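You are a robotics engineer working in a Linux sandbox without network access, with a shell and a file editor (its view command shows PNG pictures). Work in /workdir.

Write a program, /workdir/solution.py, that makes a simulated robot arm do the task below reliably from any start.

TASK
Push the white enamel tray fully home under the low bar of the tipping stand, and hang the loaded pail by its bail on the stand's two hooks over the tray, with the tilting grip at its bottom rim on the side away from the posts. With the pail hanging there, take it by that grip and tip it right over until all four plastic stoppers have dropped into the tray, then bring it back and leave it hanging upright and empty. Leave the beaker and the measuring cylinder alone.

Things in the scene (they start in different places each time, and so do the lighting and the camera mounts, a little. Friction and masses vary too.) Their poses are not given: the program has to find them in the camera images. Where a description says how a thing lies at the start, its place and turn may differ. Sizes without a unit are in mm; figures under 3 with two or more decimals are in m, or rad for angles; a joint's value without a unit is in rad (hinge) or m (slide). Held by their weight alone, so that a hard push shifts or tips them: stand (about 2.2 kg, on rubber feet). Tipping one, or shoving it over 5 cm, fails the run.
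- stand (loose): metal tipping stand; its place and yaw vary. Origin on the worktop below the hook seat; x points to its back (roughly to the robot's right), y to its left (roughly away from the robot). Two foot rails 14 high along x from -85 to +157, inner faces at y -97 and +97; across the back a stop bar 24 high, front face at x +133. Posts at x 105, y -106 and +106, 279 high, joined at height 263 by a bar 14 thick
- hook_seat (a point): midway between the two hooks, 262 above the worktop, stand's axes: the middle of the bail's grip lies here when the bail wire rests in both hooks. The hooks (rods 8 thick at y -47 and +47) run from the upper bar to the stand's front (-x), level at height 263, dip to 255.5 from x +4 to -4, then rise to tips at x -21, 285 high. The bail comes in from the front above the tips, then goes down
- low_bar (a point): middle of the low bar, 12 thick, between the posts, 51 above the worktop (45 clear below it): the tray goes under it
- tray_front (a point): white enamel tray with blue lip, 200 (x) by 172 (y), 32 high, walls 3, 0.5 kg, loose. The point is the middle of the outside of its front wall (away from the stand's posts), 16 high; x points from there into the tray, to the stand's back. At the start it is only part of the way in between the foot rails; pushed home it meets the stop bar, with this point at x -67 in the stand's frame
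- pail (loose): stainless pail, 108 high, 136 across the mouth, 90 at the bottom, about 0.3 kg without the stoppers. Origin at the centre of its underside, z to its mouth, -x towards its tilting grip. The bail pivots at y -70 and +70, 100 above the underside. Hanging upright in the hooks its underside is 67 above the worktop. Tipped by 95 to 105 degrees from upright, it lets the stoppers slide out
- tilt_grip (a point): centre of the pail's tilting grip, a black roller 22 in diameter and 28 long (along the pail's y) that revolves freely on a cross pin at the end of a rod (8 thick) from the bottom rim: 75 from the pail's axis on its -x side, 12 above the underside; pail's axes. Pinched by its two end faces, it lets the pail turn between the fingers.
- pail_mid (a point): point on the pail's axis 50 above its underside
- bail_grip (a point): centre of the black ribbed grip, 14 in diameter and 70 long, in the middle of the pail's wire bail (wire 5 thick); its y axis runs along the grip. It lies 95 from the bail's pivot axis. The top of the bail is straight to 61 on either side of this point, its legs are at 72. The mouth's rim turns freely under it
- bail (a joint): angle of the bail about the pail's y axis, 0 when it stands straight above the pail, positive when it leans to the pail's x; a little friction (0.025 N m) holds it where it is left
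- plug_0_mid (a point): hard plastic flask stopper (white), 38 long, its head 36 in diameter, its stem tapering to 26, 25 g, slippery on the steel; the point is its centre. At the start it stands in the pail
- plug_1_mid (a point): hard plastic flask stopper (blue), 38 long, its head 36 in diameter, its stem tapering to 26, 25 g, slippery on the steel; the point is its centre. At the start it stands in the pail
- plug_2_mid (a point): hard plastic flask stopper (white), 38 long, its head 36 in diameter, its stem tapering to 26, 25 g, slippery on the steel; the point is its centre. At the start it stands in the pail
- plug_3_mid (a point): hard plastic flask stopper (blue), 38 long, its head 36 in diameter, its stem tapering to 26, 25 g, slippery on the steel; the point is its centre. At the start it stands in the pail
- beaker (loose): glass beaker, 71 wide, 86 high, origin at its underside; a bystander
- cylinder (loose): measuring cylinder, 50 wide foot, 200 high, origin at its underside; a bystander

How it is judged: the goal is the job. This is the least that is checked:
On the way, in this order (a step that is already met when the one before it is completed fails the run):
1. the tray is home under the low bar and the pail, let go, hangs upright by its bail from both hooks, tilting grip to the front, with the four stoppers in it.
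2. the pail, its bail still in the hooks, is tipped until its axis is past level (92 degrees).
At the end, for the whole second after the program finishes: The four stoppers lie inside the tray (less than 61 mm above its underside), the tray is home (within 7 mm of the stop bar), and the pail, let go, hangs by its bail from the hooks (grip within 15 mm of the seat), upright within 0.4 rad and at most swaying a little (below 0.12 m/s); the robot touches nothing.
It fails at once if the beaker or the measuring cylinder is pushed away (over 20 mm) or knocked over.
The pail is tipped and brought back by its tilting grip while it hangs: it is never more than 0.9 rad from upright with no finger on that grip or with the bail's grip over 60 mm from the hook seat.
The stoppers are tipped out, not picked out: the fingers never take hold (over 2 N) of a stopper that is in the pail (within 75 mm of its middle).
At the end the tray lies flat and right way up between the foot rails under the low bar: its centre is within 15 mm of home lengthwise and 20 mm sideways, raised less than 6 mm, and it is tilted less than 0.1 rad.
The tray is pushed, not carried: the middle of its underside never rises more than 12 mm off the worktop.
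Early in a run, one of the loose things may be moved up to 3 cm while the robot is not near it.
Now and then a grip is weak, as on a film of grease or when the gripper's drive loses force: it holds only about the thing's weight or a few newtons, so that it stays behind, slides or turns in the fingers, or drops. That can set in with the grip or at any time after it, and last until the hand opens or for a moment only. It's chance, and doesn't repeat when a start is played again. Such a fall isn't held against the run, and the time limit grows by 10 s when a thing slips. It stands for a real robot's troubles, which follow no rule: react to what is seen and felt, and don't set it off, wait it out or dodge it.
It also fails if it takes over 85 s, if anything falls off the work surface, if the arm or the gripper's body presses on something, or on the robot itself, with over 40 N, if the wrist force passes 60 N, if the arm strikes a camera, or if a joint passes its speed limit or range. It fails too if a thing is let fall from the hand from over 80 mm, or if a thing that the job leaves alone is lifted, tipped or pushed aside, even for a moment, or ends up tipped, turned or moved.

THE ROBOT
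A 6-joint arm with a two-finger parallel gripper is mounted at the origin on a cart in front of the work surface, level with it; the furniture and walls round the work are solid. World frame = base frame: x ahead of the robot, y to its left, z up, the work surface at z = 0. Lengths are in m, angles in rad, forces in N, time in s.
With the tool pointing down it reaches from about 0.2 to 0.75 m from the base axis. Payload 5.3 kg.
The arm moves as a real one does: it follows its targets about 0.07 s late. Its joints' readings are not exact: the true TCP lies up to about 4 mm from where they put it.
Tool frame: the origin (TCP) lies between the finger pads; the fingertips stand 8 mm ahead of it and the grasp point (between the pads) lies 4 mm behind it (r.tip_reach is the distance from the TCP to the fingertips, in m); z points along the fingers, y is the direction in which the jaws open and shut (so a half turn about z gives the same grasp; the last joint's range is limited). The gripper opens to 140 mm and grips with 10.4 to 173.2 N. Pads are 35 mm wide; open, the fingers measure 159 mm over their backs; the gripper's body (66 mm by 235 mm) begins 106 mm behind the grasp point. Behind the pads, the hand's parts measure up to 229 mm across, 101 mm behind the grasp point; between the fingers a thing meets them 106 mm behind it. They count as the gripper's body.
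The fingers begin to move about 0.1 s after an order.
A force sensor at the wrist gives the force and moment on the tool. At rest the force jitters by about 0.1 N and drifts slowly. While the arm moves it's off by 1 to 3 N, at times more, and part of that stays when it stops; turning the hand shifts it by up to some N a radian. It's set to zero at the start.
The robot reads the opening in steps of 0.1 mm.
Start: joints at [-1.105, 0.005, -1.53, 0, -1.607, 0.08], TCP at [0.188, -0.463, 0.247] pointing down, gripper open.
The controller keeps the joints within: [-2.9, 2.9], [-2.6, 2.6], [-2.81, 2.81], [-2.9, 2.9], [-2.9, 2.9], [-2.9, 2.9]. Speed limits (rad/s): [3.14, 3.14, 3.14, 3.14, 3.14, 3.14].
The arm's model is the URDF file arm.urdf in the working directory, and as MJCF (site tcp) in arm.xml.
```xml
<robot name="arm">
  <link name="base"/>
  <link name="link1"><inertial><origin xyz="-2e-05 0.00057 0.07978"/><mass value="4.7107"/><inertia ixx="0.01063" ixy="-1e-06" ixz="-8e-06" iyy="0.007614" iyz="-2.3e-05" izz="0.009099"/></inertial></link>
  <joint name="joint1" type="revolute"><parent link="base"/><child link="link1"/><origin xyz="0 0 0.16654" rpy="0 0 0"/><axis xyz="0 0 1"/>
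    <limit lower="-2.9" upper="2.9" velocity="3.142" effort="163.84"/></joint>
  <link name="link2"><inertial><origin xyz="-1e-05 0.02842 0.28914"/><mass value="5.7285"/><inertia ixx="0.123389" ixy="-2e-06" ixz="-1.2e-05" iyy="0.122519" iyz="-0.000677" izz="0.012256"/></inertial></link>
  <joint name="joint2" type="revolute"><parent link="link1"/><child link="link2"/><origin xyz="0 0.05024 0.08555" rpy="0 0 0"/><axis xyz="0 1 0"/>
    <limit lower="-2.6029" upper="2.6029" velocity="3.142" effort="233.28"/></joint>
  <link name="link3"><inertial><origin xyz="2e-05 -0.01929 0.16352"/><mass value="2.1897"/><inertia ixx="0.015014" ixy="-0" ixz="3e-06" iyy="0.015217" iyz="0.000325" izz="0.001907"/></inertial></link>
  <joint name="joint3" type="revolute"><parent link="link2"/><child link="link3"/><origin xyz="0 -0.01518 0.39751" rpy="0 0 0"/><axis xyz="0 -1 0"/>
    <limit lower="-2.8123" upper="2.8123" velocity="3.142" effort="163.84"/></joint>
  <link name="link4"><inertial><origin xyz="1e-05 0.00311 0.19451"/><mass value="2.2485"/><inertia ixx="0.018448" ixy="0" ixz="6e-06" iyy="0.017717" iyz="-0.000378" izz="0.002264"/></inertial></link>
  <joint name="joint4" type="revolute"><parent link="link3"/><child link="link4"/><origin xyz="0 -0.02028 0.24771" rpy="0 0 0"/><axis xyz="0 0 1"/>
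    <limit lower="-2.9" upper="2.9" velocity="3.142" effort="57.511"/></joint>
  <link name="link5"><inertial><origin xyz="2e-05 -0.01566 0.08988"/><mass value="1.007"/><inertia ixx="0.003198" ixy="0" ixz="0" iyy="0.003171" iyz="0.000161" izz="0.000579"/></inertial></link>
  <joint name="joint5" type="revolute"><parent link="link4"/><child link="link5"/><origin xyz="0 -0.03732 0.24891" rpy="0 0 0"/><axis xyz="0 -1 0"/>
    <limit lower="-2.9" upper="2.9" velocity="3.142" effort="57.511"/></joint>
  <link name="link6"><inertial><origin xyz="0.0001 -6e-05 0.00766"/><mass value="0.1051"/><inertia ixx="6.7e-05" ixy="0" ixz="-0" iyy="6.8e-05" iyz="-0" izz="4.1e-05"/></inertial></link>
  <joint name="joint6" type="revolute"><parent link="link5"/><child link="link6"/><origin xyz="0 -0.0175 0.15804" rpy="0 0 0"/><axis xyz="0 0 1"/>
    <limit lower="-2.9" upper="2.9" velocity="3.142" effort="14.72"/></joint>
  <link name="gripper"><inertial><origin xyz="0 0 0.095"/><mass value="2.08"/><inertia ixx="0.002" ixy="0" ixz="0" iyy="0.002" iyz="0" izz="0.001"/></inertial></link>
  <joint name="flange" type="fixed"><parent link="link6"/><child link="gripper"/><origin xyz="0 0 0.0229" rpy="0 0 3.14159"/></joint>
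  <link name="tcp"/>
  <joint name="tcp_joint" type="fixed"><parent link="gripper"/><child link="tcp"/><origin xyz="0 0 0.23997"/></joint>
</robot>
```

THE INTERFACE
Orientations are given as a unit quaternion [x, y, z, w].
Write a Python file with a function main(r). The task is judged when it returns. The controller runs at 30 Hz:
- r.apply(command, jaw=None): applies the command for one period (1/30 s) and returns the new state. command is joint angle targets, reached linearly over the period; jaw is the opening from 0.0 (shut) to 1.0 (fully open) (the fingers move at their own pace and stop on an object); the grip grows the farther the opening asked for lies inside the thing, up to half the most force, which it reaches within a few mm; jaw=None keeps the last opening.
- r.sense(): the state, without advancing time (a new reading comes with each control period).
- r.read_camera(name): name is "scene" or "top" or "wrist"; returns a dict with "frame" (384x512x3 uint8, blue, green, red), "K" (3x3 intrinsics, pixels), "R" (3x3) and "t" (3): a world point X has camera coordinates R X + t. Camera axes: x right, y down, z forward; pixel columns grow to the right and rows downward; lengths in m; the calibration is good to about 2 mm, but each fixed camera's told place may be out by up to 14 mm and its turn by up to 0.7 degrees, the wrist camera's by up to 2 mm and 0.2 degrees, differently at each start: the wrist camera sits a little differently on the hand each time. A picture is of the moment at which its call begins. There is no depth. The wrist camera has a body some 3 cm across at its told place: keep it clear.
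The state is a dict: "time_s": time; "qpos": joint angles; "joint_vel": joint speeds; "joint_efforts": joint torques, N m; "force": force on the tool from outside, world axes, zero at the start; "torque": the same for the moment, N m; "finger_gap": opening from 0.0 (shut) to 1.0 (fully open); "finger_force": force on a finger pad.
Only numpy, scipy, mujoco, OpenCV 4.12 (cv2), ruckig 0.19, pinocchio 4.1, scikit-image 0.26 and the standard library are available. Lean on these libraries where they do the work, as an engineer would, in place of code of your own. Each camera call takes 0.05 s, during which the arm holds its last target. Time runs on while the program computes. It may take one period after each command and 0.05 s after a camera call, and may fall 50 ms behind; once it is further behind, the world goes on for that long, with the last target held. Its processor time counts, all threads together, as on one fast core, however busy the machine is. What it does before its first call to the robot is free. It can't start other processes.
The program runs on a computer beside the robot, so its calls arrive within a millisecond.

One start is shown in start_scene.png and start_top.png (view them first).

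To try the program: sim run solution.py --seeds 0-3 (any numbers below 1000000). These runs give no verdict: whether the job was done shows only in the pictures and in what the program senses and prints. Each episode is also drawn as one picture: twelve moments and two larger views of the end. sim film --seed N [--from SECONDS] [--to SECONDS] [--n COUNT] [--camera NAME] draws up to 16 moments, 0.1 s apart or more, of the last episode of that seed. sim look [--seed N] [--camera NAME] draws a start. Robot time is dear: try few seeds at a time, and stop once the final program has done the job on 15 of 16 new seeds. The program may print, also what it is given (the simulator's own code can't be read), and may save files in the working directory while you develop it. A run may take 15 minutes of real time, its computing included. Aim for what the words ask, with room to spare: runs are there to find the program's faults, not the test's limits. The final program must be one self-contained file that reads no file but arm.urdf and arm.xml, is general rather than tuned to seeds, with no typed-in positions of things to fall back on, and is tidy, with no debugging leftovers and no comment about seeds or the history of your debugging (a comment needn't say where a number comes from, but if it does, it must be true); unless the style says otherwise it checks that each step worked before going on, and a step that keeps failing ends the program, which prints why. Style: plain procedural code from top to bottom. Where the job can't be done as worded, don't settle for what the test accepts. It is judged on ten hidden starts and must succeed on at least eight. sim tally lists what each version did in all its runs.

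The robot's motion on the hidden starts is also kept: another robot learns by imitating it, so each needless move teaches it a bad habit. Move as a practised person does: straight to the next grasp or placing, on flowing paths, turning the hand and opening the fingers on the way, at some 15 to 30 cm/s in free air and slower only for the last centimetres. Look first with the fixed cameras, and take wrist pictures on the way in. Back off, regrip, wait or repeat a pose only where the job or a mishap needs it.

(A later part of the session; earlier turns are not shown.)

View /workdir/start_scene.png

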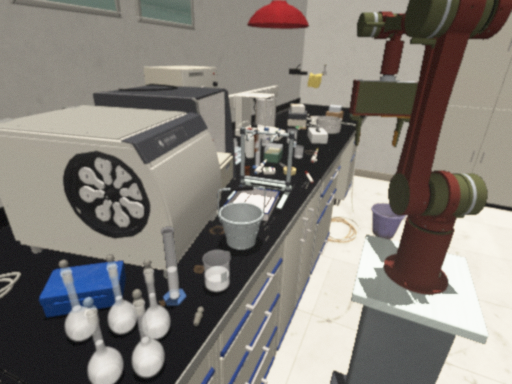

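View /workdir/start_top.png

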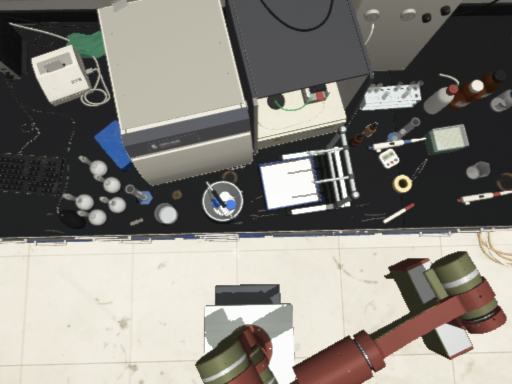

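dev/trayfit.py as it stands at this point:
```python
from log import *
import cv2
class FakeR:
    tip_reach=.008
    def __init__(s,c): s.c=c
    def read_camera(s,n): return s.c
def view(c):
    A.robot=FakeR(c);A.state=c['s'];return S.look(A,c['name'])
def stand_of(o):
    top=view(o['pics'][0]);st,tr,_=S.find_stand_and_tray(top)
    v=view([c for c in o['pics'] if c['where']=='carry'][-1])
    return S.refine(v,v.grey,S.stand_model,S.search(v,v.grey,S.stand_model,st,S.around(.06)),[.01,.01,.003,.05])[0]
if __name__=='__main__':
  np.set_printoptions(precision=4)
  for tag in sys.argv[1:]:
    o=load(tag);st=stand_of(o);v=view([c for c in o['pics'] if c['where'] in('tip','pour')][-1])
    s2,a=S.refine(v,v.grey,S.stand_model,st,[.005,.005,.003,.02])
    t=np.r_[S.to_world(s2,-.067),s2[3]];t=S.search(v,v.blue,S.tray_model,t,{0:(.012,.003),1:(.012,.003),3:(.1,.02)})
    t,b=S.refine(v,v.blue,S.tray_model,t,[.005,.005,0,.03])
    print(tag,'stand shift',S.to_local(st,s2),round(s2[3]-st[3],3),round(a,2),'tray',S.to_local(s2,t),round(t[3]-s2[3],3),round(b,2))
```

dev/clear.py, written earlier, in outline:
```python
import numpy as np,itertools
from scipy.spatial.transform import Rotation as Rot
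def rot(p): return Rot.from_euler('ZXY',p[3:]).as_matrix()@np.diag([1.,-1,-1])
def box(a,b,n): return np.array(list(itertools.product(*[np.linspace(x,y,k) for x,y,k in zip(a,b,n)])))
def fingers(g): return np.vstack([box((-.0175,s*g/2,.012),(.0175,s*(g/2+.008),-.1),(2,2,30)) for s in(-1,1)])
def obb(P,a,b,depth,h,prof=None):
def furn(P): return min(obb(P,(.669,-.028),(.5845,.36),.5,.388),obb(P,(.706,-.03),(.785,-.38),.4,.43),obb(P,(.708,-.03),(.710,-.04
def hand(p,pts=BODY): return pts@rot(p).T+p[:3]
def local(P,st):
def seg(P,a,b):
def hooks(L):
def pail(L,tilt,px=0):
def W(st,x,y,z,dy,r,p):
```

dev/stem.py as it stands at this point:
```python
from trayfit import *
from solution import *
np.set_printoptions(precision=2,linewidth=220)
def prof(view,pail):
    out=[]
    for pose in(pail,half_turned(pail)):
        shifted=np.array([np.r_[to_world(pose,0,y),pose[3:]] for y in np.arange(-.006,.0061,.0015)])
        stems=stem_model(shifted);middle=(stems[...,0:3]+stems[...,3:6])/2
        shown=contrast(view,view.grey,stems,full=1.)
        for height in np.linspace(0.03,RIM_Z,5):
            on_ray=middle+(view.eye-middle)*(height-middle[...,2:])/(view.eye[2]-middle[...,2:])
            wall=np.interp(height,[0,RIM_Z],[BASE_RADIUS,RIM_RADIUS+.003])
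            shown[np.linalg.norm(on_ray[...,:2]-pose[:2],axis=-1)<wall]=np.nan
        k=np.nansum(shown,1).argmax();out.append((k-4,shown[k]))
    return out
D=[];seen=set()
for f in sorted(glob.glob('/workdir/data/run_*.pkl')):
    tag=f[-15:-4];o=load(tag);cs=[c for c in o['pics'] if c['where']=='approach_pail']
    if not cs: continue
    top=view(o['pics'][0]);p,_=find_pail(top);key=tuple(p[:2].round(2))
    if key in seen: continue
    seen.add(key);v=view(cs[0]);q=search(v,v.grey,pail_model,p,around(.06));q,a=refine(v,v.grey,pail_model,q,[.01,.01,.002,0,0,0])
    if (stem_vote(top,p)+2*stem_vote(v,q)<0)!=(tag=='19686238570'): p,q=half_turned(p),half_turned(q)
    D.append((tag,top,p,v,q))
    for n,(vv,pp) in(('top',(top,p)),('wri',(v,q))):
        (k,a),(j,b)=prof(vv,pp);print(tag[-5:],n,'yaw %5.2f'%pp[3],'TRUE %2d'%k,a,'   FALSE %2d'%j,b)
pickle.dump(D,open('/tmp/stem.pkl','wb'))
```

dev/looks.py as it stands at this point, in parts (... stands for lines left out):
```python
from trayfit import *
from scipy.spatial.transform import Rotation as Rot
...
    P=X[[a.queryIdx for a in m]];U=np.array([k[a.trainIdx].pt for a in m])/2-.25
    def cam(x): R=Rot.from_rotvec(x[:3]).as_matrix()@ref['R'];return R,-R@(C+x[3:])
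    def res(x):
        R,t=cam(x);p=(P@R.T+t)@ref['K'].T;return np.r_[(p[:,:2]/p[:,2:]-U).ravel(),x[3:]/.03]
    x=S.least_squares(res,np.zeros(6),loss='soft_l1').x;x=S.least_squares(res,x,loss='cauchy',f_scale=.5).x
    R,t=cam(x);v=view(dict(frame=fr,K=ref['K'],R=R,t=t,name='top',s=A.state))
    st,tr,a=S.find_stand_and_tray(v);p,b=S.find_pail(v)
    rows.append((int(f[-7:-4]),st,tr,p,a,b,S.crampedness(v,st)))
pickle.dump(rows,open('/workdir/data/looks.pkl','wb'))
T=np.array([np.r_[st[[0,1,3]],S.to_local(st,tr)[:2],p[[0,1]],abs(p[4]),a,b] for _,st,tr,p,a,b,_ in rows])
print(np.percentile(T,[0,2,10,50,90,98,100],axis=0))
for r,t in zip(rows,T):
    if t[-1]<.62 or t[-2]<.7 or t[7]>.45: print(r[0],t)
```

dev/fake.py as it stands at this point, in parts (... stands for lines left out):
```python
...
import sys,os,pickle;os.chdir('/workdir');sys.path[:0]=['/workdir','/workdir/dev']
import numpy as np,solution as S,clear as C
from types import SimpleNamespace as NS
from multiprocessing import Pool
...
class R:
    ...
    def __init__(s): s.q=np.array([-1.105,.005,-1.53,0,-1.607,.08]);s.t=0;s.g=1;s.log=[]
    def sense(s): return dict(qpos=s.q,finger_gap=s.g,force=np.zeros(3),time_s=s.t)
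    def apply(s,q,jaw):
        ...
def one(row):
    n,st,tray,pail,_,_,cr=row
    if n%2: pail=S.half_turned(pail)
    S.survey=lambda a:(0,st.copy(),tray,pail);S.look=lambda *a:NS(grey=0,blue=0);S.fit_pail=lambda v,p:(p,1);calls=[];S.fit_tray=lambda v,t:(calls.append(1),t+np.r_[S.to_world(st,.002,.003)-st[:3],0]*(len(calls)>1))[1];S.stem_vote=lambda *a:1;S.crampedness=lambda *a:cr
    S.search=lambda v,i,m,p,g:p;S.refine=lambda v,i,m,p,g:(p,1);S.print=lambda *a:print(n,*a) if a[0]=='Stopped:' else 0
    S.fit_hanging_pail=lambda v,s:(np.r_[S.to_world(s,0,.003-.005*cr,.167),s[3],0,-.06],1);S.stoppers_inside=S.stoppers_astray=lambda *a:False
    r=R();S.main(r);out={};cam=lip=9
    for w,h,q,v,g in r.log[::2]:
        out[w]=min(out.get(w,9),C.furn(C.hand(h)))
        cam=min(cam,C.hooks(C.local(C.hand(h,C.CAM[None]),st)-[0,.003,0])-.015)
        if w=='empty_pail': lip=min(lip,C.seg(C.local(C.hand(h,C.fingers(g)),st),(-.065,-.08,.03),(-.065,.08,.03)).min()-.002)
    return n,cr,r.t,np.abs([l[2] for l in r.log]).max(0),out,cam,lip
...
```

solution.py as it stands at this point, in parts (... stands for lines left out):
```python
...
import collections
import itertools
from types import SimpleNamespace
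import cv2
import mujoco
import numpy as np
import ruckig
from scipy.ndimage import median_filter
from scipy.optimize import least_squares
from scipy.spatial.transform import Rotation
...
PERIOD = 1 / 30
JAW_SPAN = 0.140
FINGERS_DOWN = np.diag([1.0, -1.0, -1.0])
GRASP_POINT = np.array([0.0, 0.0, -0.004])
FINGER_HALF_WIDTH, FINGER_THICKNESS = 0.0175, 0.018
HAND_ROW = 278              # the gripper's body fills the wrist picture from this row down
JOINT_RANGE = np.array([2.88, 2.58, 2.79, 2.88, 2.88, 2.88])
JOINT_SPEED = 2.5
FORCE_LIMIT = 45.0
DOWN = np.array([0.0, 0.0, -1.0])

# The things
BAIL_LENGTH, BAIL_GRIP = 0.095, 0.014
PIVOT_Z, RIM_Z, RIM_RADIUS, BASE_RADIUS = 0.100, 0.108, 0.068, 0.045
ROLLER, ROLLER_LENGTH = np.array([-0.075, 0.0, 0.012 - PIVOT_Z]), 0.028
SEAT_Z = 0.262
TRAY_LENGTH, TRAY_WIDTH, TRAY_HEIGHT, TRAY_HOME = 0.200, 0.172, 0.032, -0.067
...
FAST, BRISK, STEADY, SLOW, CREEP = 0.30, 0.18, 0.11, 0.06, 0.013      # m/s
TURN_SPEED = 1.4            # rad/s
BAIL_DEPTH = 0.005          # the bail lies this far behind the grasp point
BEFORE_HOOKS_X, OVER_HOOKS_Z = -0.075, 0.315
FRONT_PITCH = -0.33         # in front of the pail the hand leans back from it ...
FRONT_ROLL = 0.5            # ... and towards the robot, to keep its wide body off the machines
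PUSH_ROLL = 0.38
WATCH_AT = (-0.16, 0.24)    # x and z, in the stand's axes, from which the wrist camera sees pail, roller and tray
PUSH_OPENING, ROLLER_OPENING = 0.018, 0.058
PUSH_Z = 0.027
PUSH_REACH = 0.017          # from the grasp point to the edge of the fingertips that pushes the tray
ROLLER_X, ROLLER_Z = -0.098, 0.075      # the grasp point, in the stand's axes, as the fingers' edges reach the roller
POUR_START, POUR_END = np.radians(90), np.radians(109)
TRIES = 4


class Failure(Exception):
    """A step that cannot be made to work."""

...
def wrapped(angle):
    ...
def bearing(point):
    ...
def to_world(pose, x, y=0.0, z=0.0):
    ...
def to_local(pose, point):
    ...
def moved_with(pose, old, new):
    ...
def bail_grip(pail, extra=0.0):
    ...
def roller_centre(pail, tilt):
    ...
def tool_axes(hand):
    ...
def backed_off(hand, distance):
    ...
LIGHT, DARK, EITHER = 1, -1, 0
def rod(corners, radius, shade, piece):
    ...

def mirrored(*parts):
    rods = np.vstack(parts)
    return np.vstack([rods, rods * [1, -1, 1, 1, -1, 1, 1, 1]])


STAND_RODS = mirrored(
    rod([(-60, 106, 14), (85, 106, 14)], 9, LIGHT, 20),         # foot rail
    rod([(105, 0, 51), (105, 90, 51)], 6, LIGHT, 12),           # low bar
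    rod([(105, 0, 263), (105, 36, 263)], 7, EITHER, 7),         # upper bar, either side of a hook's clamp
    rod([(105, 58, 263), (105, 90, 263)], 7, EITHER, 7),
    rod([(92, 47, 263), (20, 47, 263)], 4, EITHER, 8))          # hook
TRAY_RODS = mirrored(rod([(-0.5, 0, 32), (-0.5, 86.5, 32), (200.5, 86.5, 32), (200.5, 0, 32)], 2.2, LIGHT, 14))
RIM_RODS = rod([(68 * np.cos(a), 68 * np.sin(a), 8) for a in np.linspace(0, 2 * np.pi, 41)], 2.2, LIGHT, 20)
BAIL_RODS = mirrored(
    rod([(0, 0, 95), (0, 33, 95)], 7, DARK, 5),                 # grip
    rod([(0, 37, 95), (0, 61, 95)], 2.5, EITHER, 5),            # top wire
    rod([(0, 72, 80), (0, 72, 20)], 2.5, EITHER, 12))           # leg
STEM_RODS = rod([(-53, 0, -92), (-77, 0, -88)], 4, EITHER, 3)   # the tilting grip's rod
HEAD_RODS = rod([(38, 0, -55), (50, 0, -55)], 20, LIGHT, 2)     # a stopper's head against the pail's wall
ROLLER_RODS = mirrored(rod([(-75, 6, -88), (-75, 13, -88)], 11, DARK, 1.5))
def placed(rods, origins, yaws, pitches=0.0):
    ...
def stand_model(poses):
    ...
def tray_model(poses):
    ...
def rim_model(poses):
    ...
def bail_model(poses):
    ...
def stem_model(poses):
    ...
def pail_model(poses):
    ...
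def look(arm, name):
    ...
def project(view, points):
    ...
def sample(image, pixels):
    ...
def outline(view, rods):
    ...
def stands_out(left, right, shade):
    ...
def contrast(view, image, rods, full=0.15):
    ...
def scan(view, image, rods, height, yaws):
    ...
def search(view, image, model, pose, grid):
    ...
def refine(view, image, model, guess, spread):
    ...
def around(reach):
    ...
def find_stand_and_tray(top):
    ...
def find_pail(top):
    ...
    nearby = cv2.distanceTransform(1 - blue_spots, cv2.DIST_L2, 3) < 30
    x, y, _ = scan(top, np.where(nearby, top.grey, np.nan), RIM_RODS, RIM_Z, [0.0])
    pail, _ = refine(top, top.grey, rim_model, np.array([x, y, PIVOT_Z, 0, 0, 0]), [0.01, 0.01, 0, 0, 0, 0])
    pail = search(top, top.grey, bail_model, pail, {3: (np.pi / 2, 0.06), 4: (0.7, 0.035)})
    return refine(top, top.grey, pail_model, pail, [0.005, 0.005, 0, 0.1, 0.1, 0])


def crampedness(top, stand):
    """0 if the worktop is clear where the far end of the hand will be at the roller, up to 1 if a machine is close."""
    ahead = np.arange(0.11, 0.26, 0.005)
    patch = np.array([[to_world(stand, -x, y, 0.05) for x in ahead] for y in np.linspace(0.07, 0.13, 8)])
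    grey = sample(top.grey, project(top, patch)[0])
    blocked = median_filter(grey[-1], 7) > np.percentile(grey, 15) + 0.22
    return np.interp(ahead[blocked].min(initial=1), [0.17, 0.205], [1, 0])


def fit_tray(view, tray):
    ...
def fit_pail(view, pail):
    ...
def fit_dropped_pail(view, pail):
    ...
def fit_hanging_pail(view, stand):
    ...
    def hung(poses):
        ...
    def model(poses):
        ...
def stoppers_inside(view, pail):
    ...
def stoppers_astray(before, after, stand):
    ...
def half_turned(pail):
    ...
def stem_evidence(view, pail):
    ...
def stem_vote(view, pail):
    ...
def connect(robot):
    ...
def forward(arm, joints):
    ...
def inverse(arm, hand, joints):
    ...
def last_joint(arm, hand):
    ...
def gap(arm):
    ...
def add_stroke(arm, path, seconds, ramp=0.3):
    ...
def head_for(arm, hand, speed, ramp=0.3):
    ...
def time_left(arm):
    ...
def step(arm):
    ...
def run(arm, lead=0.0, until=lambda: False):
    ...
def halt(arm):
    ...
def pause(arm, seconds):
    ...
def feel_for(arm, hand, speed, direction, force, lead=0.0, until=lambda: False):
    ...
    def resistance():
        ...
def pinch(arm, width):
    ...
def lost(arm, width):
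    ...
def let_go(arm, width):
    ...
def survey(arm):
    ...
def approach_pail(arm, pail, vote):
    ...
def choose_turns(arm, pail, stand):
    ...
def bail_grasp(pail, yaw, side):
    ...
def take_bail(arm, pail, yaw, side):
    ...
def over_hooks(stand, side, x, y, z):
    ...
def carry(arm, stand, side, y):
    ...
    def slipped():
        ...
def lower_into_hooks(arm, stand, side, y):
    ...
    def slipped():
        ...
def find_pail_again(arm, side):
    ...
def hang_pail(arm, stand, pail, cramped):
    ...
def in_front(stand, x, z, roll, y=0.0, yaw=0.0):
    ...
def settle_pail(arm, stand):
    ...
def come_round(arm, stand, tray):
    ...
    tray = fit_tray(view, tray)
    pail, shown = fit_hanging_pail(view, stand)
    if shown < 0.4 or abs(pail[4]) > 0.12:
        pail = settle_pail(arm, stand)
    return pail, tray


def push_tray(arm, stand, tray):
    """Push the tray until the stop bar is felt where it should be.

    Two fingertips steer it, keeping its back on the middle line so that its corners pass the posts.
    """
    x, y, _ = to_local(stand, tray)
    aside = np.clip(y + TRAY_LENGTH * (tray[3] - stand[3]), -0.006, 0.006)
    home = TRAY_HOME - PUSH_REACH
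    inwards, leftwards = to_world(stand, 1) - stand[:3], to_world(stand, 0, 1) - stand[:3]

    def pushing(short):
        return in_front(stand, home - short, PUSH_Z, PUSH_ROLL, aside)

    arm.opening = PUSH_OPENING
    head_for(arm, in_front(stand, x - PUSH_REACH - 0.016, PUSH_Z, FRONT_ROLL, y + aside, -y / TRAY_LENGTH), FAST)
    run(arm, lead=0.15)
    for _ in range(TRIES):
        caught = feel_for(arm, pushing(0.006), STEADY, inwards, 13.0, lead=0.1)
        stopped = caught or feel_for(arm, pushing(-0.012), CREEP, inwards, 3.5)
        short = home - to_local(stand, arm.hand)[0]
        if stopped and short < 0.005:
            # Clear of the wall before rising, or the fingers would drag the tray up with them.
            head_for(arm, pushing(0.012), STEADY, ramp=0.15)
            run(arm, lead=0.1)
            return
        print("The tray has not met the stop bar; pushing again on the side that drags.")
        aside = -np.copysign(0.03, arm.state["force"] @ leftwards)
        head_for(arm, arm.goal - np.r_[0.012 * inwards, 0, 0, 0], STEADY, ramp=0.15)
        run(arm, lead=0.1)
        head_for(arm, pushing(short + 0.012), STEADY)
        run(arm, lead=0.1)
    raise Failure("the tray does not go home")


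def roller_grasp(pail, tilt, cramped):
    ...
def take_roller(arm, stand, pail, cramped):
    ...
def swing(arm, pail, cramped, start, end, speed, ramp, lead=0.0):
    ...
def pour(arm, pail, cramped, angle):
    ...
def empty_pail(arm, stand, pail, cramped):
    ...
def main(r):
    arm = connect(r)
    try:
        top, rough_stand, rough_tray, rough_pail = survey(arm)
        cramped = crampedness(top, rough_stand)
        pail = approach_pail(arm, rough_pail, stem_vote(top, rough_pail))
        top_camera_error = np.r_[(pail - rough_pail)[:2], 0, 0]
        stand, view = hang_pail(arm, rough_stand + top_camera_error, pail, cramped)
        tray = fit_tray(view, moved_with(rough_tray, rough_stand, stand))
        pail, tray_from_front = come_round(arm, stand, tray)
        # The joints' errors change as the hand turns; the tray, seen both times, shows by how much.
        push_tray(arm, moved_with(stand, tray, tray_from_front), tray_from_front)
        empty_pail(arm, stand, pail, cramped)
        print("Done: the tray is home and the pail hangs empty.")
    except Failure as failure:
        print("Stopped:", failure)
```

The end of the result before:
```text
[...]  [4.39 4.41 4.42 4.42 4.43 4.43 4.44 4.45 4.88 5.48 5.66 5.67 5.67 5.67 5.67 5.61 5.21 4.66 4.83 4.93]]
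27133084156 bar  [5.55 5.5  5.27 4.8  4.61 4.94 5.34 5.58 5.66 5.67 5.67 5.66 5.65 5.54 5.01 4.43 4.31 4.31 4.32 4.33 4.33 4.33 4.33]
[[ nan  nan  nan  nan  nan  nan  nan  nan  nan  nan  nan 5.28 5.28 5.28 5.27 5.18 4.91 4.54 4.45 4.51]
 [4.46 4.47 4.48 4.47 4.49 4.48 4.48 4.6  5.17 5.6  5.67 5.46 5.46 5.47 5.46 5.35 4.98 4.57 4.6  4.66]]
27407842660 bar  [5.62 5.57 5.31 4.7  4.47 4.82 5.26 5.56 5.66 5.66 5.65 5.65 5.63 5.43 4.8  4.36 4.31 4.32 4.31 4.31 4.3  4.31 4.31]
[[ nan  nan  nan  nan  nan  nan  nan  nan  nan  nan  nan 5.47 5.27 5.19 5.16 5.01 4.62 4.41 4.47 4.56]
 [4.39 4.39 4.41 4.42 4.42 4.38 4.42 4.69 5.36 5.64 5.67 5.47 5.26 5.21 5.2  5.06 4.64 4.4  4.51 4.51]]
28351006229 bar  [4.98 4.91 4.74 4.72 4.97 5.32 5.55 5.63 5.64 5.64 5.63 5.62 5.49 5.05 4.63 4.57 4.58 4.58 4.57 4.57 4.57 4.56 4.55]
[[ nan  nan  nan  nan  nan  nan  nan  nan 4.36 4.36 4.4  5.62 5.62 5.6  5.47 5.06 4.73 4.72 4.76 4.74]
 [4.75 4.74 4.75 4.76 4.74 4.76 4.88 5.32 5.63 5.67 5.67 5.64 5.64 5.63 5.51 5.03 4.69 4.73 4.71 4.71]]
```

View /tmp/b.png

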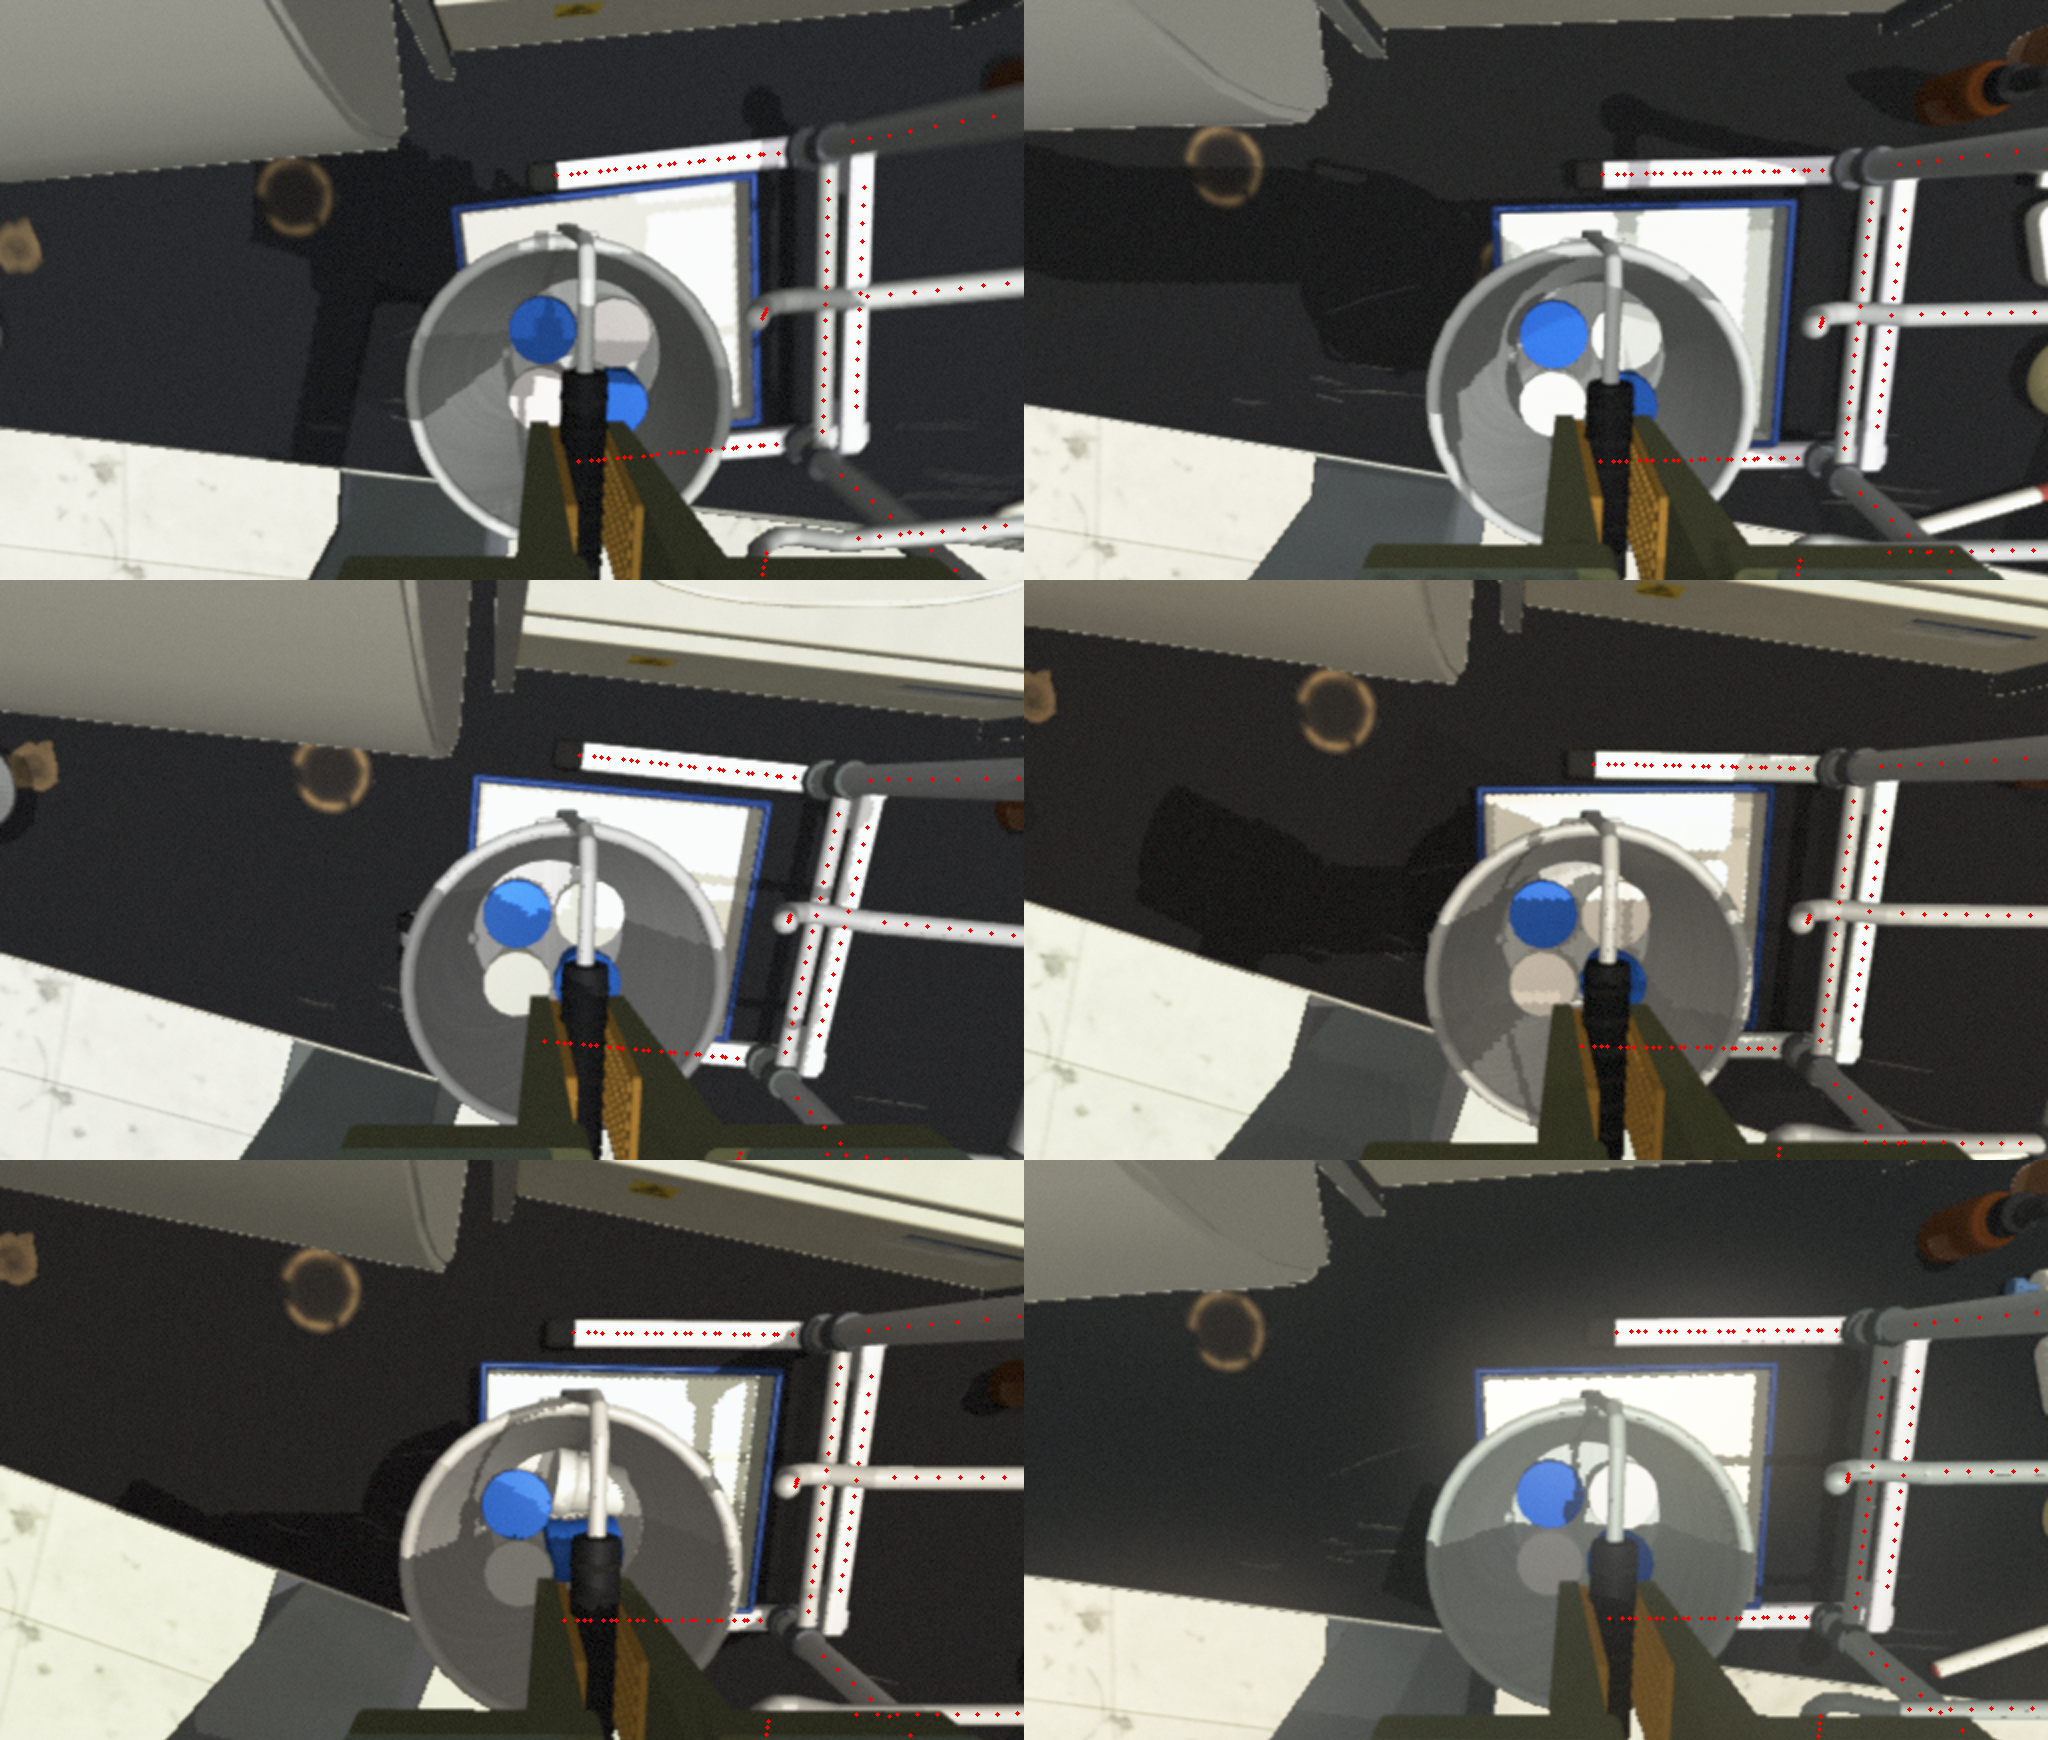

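```bash
cd /workdir && cp solution.py dev/solution_v2.py && python3 - <<'E'
s=open('solution.py').read()
a="    rod([(-60, 106, 14), (85, 106, 14)], 9, LIGHT, 20),         # foot rail\n"
assert a in s
s=s.replace(a,"""    rod([(-64, 106, 14), (92, 106, 14)], 9, LIGHT, 10),         # foot rail
    rod([(139, 0, 24), (139, 84, 24)], 7.5, LIGHT, 10),         # stop bar
    rod([(105, 106, 80), (105, 106, 240)], 8, EITHER, 20),      # post
""")
open('solution.py','w').write(s)
E
cd dev; cat > st2.py <<'E'
from trayfit import *
import solution_v2 as O,time
np.set_printoptions(precision=1,linewidth=200)
for f in sorted(glob.glob('/workdir/data/run_*.pkl')):
    o=load(f[-15:-4]);cs=[c for c in o['pics'] if c['where']=='carry']
    if not cs: continue
    top=view(o['pics'][0]);v=view(cs[-1]);R=[]
    for M in(O,S):
        s0,t0,a=M.find_stand_and_tray(top);t=time.time();s,b=M.refine(v,v.grey,M.stand_model,M.search(v,v.grey,M.stand_model,s0,M.around(.048)),[.01,.01,.003,.05]);dt=time.time()-t
        xs=np.arange(-.05,.051,.002);sc=np.nansum(M.contrast(v,v.grey,M.stand_model(np.array([np.r_[M.to_world(s,x),s[3]] for x in xs]))),1)
        R.append((s,s0,a,b,sc[abs(xs)<.003].max()-sc[abs(xs)>.011].max(),dt,t0))
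    (s,s0,a,b,m,_,_),(s2,s02,a2,b2,m2,dt,t0)=R;tr=S.fit_tray(v,S.moved_with(t0,s02,s2))
    print(f[-9:-4],'new-old',1e3*S.to_local(s,s2),'%.3f'%(s2[3]-s[3]),'top',1e3*S.to_local(s0,s02)[:2],'shown top %.2f>%.2f wrist %.2f>%.2f margin %.0f>%.0f'%(a,a2,b,b2,m,m2),'tray wrist-top',1e3*(S.to_local(s2,tr)-S.to_local(s02,t0))[:2],'%.0fms'%(dt*1e3))
E
python3 st2.py; cp ../data/looks.pkl /tmp/looks_old.pkl; python3 looks.py; python3 - <<'E'
import pickle,numpy as np
A=pickle.load(open('/tmp/looks_old.pkl','rb'));B=pickle.load(open('/workdir/data/looks.pkl','rb'))
print(np.percentile([np.r_[b[1]-a[1],b[6]-a[6]] for a,b in zip(A,B)],[0,5,50,95,100],axis=0).round(4))
E
```

```text
29741 new-old [-0.   0.1  0.2] 0.000 top [ 0.1 -0. ] shown top 0.92>0.91 wrist 0.93>0.89 margin 6>15 tray wrist-top [-0.3  0.2] 50ms
38570 new-old [0.1 0.1 0.3] -0.001 top [ 0.2 -0.1] shown top 0.91>0.90 wrist 0.86>0.83 margin 4>16 tray wrist-top [-1.1 -0.1] 25ms
28765 new-old [-22.9   0.3   4.2] -0.002 top [-0.  -0.3] shown top 0.91>0.90 wrist 0.80>0.93 margin -1>16 tray wrist-top [1.7 1. ] 20ms
37710 new-old [ 0.7  0.3 -1. ] 0.003 top [ 0.5 -0.5] shown top 0.94>0.91 wrist 0.84>0.82 margin 14>35 tray wrist-top [ 1.5 -0.9] 20ms
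16841 new-old [-0.6  0.2  1.5] 0.001 top [ 0.3 -0.1] shown top 0.96>0.93 wrist 0.90>0.93 margin 2>20 tray wrist-top [0.5 0.3] 18ms
95627 new-old [-0.1  0.1  0.8] -0.001 top [ 0.4 -0.3] shown top 0.96>0.91 wrist 0.87>0.94 margin 4>16 tray wrist-top [ 1.  -0.2] 23ms
12462 new-old [ 0.4 -0.  -0.4] -0.001 top [0.1 0.5] shown top 0.97>0.92 wrist 0.89>0.88 margin 2>19 tray wrist-top [0.9 1. ] 21ms
21413 new-old [-0.2  0.2  0.9] 0.004 top [ 0.6 -0.3] shown top 0.97>0.90 wrist 0.85>0.93 margin 2>16 tray wrist-top [1.5 0.8] 19ms
42397 new-old [-0.1  0.2  0.8] 0.003 top [ 0.6 -0.3] shown top 0.97>0.90 wrist 0.88>0.92 margin 2>16 tray wrist-top [1.4 0.6] 18ms
95936 new-old [-0.2  0.1  0.7] 0.001 top [-0.2 -0.4] shown top 0.93>0.91 wrist 0.91>0.92 margin 3>19 tray wrist-top [2.8 0.2] 19ms
83200 new-old [0.2 0.2 0.3] -0.001 top [ 0.3 -0.4] shown top 0.88>0.86 wrist 0.91>0.90 margin 2>17 tray wrist-top [-0.7  0. ] 28ms
42680 new-old [-0.2  0.2  0.9] 0.002 top [ 0.3 -0.3] shown top 0.95>0.89 wrist 0.89>0.95 margin 2>17 tray wrist-top [1.6 0.3] 35ms
42957 new-old [-0.4  0.4  1.1] 0.004 top [ 0.6 -0.3] shown top 0.97>0.90 wrist 0.84>0.91 margin 3>14 tray wrist-top [1.1 0.5] 33ms
53654 new-old [-0.1  0.2  0.4] -0.001 top [-0.2 -0.4] shown top 0.93>0.91 wrist 0.91>0.94 margin 3>20 tray wrist-top [ 2.6 -0. ] 20ms
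15538 new-old [-0.3  0.   1. ] 0.003 top [ 0.6 -0.2] shown top 0.95>0.91 wrist 0.89>0.96 margin 3>19 tray wrist-top [0.5 0.7] 47ms
45887 new-old [0.1 0.2 0.1] 0.001 top [-0.5  0. ] shown top 0.92>0.89 wrist 0.87>0.85 margin 4>20 tray wrist-top [1.6 1.3] 42ms
49359 new-old [ 0.9  0.3 -1.6] 0.001 top [ 0.2 -0.1] shown top 0.92>0.87 wrist 0.90>0.96 margin 4>18 tray wrist-top [-0.3  0.9] 23ms
32659 new-old [0.1 0.1 0.1] 0.001 top [ 0.  -0.4] shown top 0.95>0.92 wrist 0.87>0.93 margin 2>19 tray wrist-top [2. 0.] 36ms
94439 new-old [ 1.5  0.1 -2.3] -0.001 top [ 0.2 -0.1] shown top 0.92>0.87 wrist 0.88>0.96 margin 2>17 tray wrist-top [-0.4  1.1] 18ms
20867 new-old [-0.   0.4  0.1] 0.001 top [-0.5  0. ] shown top 0.92>0.89 wrist 0.86>0.85 margin 3>20 tray wrist-top [1.8 1.4] 31ms
99679 new-old [-0.2  0.1  0.8] 0.002 top [ 0.  -0.4] shown top 0.95>0.92 wrist 0.87>0.92 margin 2>18 tray wrist-top [2.  0.1] 33ms
84156 new-old [ 0.4  0.1 -0.1] 0.002 top [0.5 0.2] shown top 0.84>0.84 wrist 0.89>0.94 margin 1>14 tray wrist-top [0.5 0.2] 36ms
42660 new-old [-0.2  0.   0.8] 0.002 top [-0.1  0.1] shown top 0.95>0.91 wrist 0.86>0.92 margin 4>18 tray wrist-top [1.4 0.7] 27ms
06229 new-old [-20.5  -0.    0.5] 0.001 top [-0.4 -0.5] shown top 0.83>0.88 wrist 0.80>0.83 margin 1>14 tray wrist-top [ 1.1 -0.2] 28ms
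[[ 0.552 -0.334 -1.452 -0.158 -0.008  0.451 -0.034  0.003  0.723  0.529]
 [ 0.554 -0.331 -1.444 -0.157 -0.007  0.453 -0.026  0.012  0.778  0.565]
 [ 0.561 -0.309 -1.426 -0.154 -0.005  0.459  0.008  0.042  0.851  0.677]
 [ 0.578 -0.254 -1.342 -0.14  -0.001  0.499  0.088  0.193  0.899  0.812]
 [ 0.596 -0.198 -1.187 -0.129  0.005  0.528  0.137  0.36   0.927  0.865]
 [ 0.603 -0.177 -1.162 -0.126  0.007  0.546  0.157  0.386  0.936  0.899]
 [ 0.611 -0.172 -1.149 -0.125  0.009  0.555  0.165  0.403  0.946  0.912]]
111 [ 0.593 -0.255 -1.262 -0.132 -0.007  0.469  0.078  0.297  0.881  0.529]
151 [ 0.569 -0.329 -1.203 -0.155 -0.004  0.461  0.08   0.384  0.859  0.561]
154 [ 0.564 -0.191 -1.39  -0.128 -0.006  0.518  0.065  0.014  0.899  0.573]
184 [ 0.566 -0.253 -1.24  -0.131 -0.003  0.469  0.118  0.279  0.854  0.552]
211 [ 0.578 -0.313 -1.267 -0.147  0.003  0.459  0.112  0.061  0.756  0.584]
[[-7.000e-04 -4.000e-04  0.000e+00 -6.100e-03 -1.429e-01]
 [-4.000e-04 -1.000e-04  0.000e+00 -2.600e-03  0.000e+00]
 [ 0.000e+00  2.000e-04  0.000e+00  3.000e-04  0.000e+00]
 [ 7.000e-04  6.000e-04  0.000e+00  3.800e-03  0.000e+00]
 [ 1.500e-03  7.000e-04  0.000e+00  4.900e-03  4.286e-01]]
```

```bash
cd /workdir && sim film --seed 1012 --from 17.6 --to 19.1 --n 16 --camera wrist | tee /tmp/o.txt; cp $(grep -oP '/\S+png' /tmp/o.txt) /tmp/b.png
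```

View /tmp/b.png

```text
picture: /workdir/pics/part_23_1012.png
```

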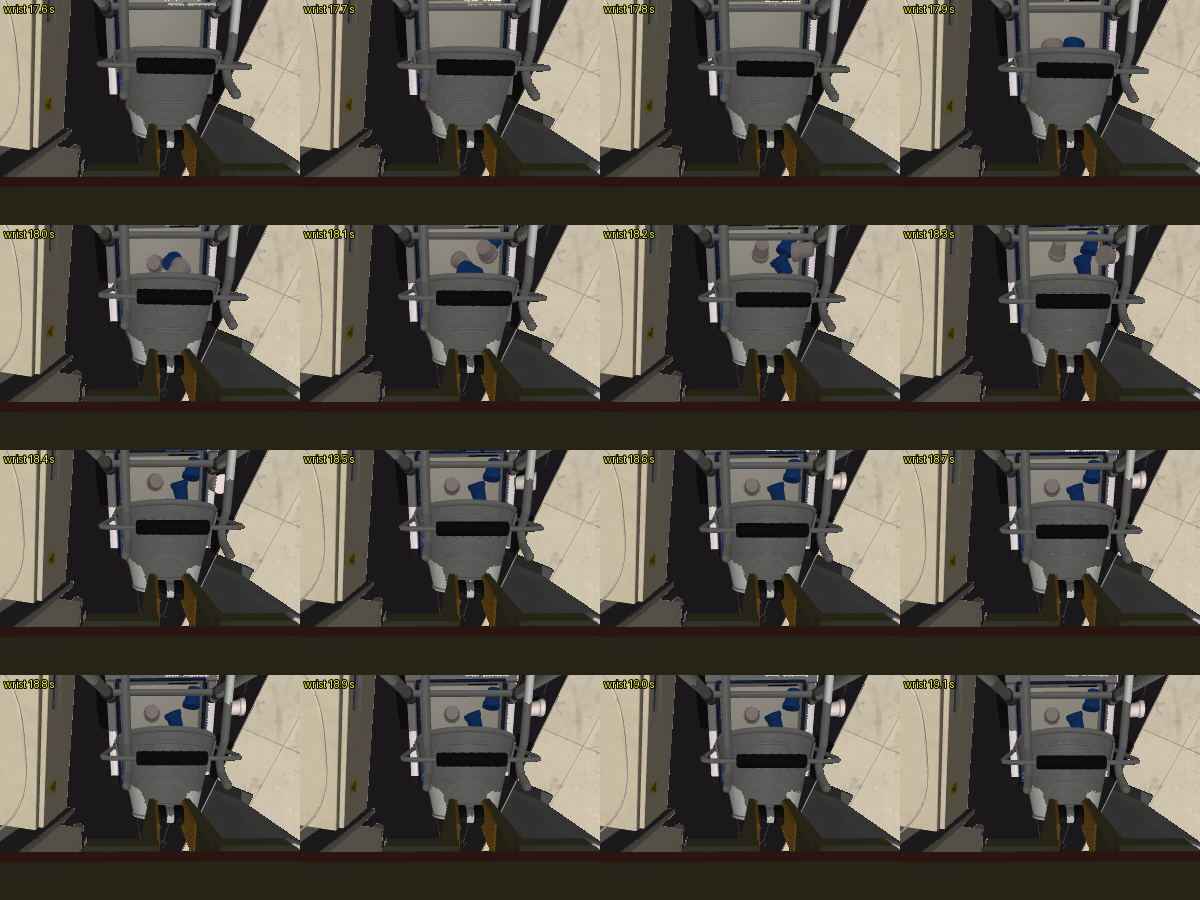

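```bash
cd /workdir && diff dev/solution_v2.py solution.py; pgrep -af 'p3.py|sim run'; cd dev && cat > shove.py <<'E'
from trayfit import *
import clear as C,pickle
from solution import *
np.set_printoptions(precision=0,suppress=True,linewidth=200)
src=open('/workdir/dev/looks.py').read().replace("S.crampedness(v,st)))","S.crampedness(v,st),room(v,st)))").replace("/workdir/data/looks.pkl","/tmp/looks2.pkl").split("T=np.array")[0]
def room(top,stand):
    ahead=np.arange(0.11,0.26,0.0025)
    patch=np.array([[to_world(stand,-x,y,0.05) for x in ahead] for y in np.linspace(0.07,0.13,8)])
    grey=sample(top.grey,project(top,patch)[0]);blocked=median_filter(grey[-1],13)>np.percentile(grey,15)+0.22
    return ahead[blocked].min(initial=1)
exec(src)
ts=np.array([-.06,.1,.35,.7,1.1,1.95]);out=[]
for n,st,_,_,_,_,cr,rm in rows:
    c=[]
    for dx in(0,.01,.02,.03):
        p=np.r_[to_world(st,dx,.003-.005*cr,.167),st[3],0,-.06];c.append(1e3*min(C.furn(C.hand(roller_grasp(p,t,cr))) for t in ts))
    out.append((c[0],n,cr,rm,c))
for _,n,cr,rm,c in sorted(out)[:32]: print(n,'cramped %.2f room %.0f'%(cr,1e3*rm),np.array(c))
print(sorted(round(1e3*o[3]) for o in out)[:30])
E
python3 shove.py
```

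```text
127c127,129
<     rod([(-60, 106, 14), (85, 106, 14)], 9, LIGHT, 20),         # foot rail
---
>     rod([(-64, 106, 14), (92, 106, 14)], 9, LIGHT, 10),         # foot rail
>     rod([(139, 0, 24), (139, 84, 24)], 7.5, LIGHT, 10),         # stop bar
>     rod([(105, 106, 80), (105, 106, 240)], 8, EITHER, 20),      # post
Traceback (most recent call last):
  File "/workdir/dev/shove.py", line 16, in <module>
    p=np.r_[to_world(st,dx,.003-.005*cr,.167),st[3],0,-.06];c.append(1e3*min(C.furn(C.hand(roller_grasp(p,t,cr))) for t in ts))
                                                                         ~~~^^^^^^^^^^^^^^^^^^^^^^^^^^^^^^^^^^^^^^^^^^^^^^^^^^
  File "/workdir/dev/shove.py", line 16, in <genexpr>
    p=np.r_[to_world(st,dx,.003-.005*cr,.167),st[3],0,-.06];c.append(1e3*min(C.furn(C.hand(roller_grasp(p,t,cr))) for t in ts))
                                                                             ^^^^^^
AttributeError: 'numpy.ndarray' object has no attribute 'furn'
```

```bash
cd /workdir/dev && sed -i 's/^ts=np.array/import clear as C\nts=np.array/' shove.py && python3 shove.py
```

```text
140 cramped 1.00 room 110 [-11.62   -1.625   8.371  18.366]
171 cramped 1.00 room 128 [-8.202 -7.99   2.009 12.009]
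115 cramped 1.00 room 123 [-6.817  3.183 13.183 23.183]
157 cramped 1.00 room 125 [-1.716  7.758 14.811 15.237]
172 cramped 1.00 room 140 [ 2.025  4.84  14.537 24.479]
191 cramped 1.00 room 110 [2.579 2.473 2.392 2.43 ]
164 cramped 1.00 room 150 [ 4.102 13.945 23.918 33.907]
209 cramped 1.00 room 153 [5.41  7.295 8.252 9.209]
120 cramped 1.00 room 145 [ 5.99   8.768 17.45  27.059]
106 cramped 1.00 room 153 [ 6.533 16.524 26.516 36.123]
141 cramped 1.00 room 128 [ 7.901  8.254  8.606 11.605]
199 cramped 1.00 room 160 [11.904 12.46  13.016 13.572]
215 cramped 1.00 room 140 [12.642 13.593 14.544 15.495]
134 cramped 0.57 room 185 [12.75  13.444 14.138 14.833]
173 cramped 1.00 room 163 [13.226 21.999 31.512 33.417]
206 cramped 1.00 room 163 [13.932 23.041 32.675 42.478]
155 cramped 0.14 room 200 [15.933 16.8   22.12  29.939]
154 cramped 1.00 room 143 [16.441 17.365 22.409 30.047]
144 cramped 1.00 room 153 [16.453 19.019 25.549 33.819]
143 cramped 0.57 room 195 [17.802 21.675 28.683 37.089]
112 cramped 1.00 room 145 [18.975 24.214 25.179 26.145]
195 cramped 0.29 room 195 [20.391 20.678 24.423 31.072]
180 cramped 0.86 room 175 [20.975 30.701 40.561 43.313]
100 cramped 0.86 room 170 [21.114 21.892 22.67  23.448]
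197 cramped 0.71 room 178 [21.19  30.061 30.53  30.999]
188 cramped 0.00 room 1000 [21.389 23.593 29.252 36.808]
139 cramped 0.00 room 218 [21.805 27.759 35.576 44.281]
152 cramped 0.00 room 223 [21.833 21.832 21.832 21.84 ]
146 cramped 0.14 room 198 [22.117 30.82  40.132 49.713]
108 cramped 0.43 room 188 [22.251 31.836 41.085 40.975]
158 cramped 0.00 room 228 [22.319 27.695 35.156 43.645]
160 cramped 0.00 room 1000 [22.805 22.804 22.858 25.575]
[110, 110, 123, 125, 128, 128, 140, 140, 143, 145, 145, 150, 153, 153, 153, 160, 163, 163, 165, 168, 170, 173, 175, 178, 183, 183, 185, 188, 190, 190]
```

```bash
cd /workdir && python3 - <<'E'
s=open('solution.py').read()
def rep(a,b):
    global s
    assert s.count(a)==1,(s.count(a),a)
    s=s.replace(a,b)
rep("FORCE_LIMIT = 45.0","FORCE_LIMIT = 52.0")
rep('''def crampedness(top, stand):
    """0 if the worktop is clear where the far end of the hand will be at the roller, up to 1 if a machine is close."""
    ahead = np.arange(0.11, 0.26, 0.005)''','''def room_in_front(top, stand):
    """How far in front of the hooks the worktop is clear of machines, where the far end of the hand will be."""
    ahead = np.arange(0.11, 0.26, 0.0025)''')
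rep("median_filter(grey[-1], 7)","median_filter(grey[-1], 13)")
rep("    return np.interp(ahead[blocked].min(initial=1), [0.17, 0.205], [1, 0])","    return ahead[blocked].min(initial=ahead[-1])")
rep("POUR_START, POUR_END =","""AMPLE_ROOM, CRAMPED_ROOM = 0.205, 0.17  # between these the hand changes over to a steeper posture at the roller
LEAST_ROOM, STAND_SLIDE = 0.138, 0.022  # with less room no posture fits, and the stand is slid back by this much
POUR_START, POUR_END =""")
rep('''def push_tray(arm, stand, tray):
    """Push the tray until the stop bar is felt where it should be.
''','''def push_tray(arm, stand, tray, slide):
    """Push the tray until the stop bar is felt where it should be, then on by `slide`, taking the stand with it.
''')
rep('''            # Clear of the wall before rising, or the fingers would drag the tray up with them.
            head_for(arm, pushing(0.012), STEADY, ramp=0.15)
''','''            if slide:
                print("A machine is in the hand's way; sliding the stand back a little.")
                head_for(arm, pushing(-slide), SLOW / 2)
                run(arm)
            # Clear of the wall before rising, or the fingers would drag the tray up with them.
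            head_for(arm, pushing(0.012 - slide), STEADY, ramp=0.15)
''')
rep("        cramped = crampedness(top, rough_stand)\n","""        room = room_in_front(top, rough_stand)
        cramped = np.interp(room, [CRAMPED_ROOM, AMPLE_ROOM], [1, 0])
        slide = STAND_SLIDE if room < LEAST_ROOM else 0.0
""")
rep('''tray_from_front), tray_from_front)
        empty_pail(arm, stand, pail, cramped)''','''tray_from_front), tray_from_front, slide)
        stand[:3], pail[:3] = to_world(stand, slide), to_world(pail, slide)
        empty_pail(arm, stand, pail, cramped)''')
open('solution.py','w').write(s)
print(max(map(len,s.splitlines())))
l=open('dev/looks.py').read().replace("S.crampedness(v,st)","S.room_in_front(v,st)");open('dev/looks.py','w').write(l)
f=open('dev/fake.py').read()
f=f.replace("n,st,tray,pail,_,_,cr=row","n,st,tray,pail,_,_,rm=row;cr=np.interp(rm,[.17,.205],[1,0])").replace("S.crampedness=lambda *a:cr","S.room_in_front=lambda *a:rm")
f=f.replace("    for w,h,q,v,g in r.log[::2]:\n","    st0=st\n    for w,h,q,v,g in r.log[::2]:\n        st=np.r_[S.to_world(st0,.022*(rm<.138)*(w in('empty_pail','tip','push_tray'))),st0[3]]\n")
open('dev/fake.py','w').write(f)
E
cd dev; python3 looks.py >/dev/null; python3 fake.py | cut -c1-230
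```

```text
118
joints [1.105 0.599 2.534 0.773 1.862 2.84 ] time [20.5 22.4 25.1] cramped [85  8  6 21]
approach_pail [(128, 109, 0.0), (146, 111, 0.2), (132, 113, 0.0), (216, 115, 0.0), (191, 119, 1.0), (207, 121, 0.0), (201, 121, 0.0), (149, 123, 0.0), (173, 124, 1.0), (179, 125, 0.0), (203, 125, 1.0), (162, 125, 0.0), (196, 126, 
hang_pail [(179, 18, 0.0), (173, 24, 1.0), (110, 30, 0.9), (120, 33, 1.0), (101, 33, 0.0), (132, 33, 0.0), (105, 34, 0.0), (207, 35, 0.0), (109, 41, 0.4), (189, 42, 0.0), (188, 43, 0.0), (122, 43, 0.0), (128, 43, 0.0), (130, 43, 0
carry [(191, 7, 1.0), (159, 7, 0.1), (133, 8, 0.0), (146, 16, 0.2), (149, 16, 0.0), (132, 16, 0.0), (179, 18, 0.0), (201, 19, 0.0), (110, 20, 0.9), (139, 21, 0.0), (219, 22, 0.0), (171, 22, 1.0), (147, 22, 0.0), (120, 22, 1.0)]
come_round [(209, 23, 1.0), (191, 24, 1.0), (172, 26, 1.0), (197, 27, 0.8), (215, 29, 1.0), (199, 31, 1.0), (157, 32, 1.0), (134, 35, 0.6), (180, 38, 0.9), (100, 40, 1.0), (140, 40, 1.0), (112, 41, 1.0), (159, 42, 0.1), (115, 44, 
push_tray [(209, 3, 1.0), (157, 10, 1.0), (199, 11, 1.0), (215, 18, 1.0), (100, 23, 1.0), (112, 25, 1.0), (140, 25, 1.0), (134, 27, 0.6), (171, 29, 1.0), (115, 29, 1.0), (187, 32, 1.0), (110, 32, 0.9), (164, 36, 1.0), (106, 38, 1.
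empty_pail [(172, 2, 1.0), (209, 2, 1.0), (191, 2, 1.0), (171, 4, 1.0), (164, 4, 1.0), (120, 6, 1.0), (106, 6, 1.0), (141, 9, 1.0), (140, 10, 1.0), (199, 12, 1.0), (157, 12, 1.0), (215, 13, 1.0), (134, 13, 0.6), (173, 13, 1.0)]
tip [(172, 2, 1.0), (191, 2, 1.0), (171, 4, 1.0), (164, 4, 1.0), (209, 5, 1.0), (120, 6, 1.0), (106, 7, 1.0), (141, 9, 1.0), (140, 10, 1.0), (199, 12, 1.0), (215, 13, 1.0), (134, 13, 0.6), (173, 13, 1.0), (206, 14, 1.0)]
cam [ 8.919  8.924 16.395 23.173] lip 0.006662116750085895
```

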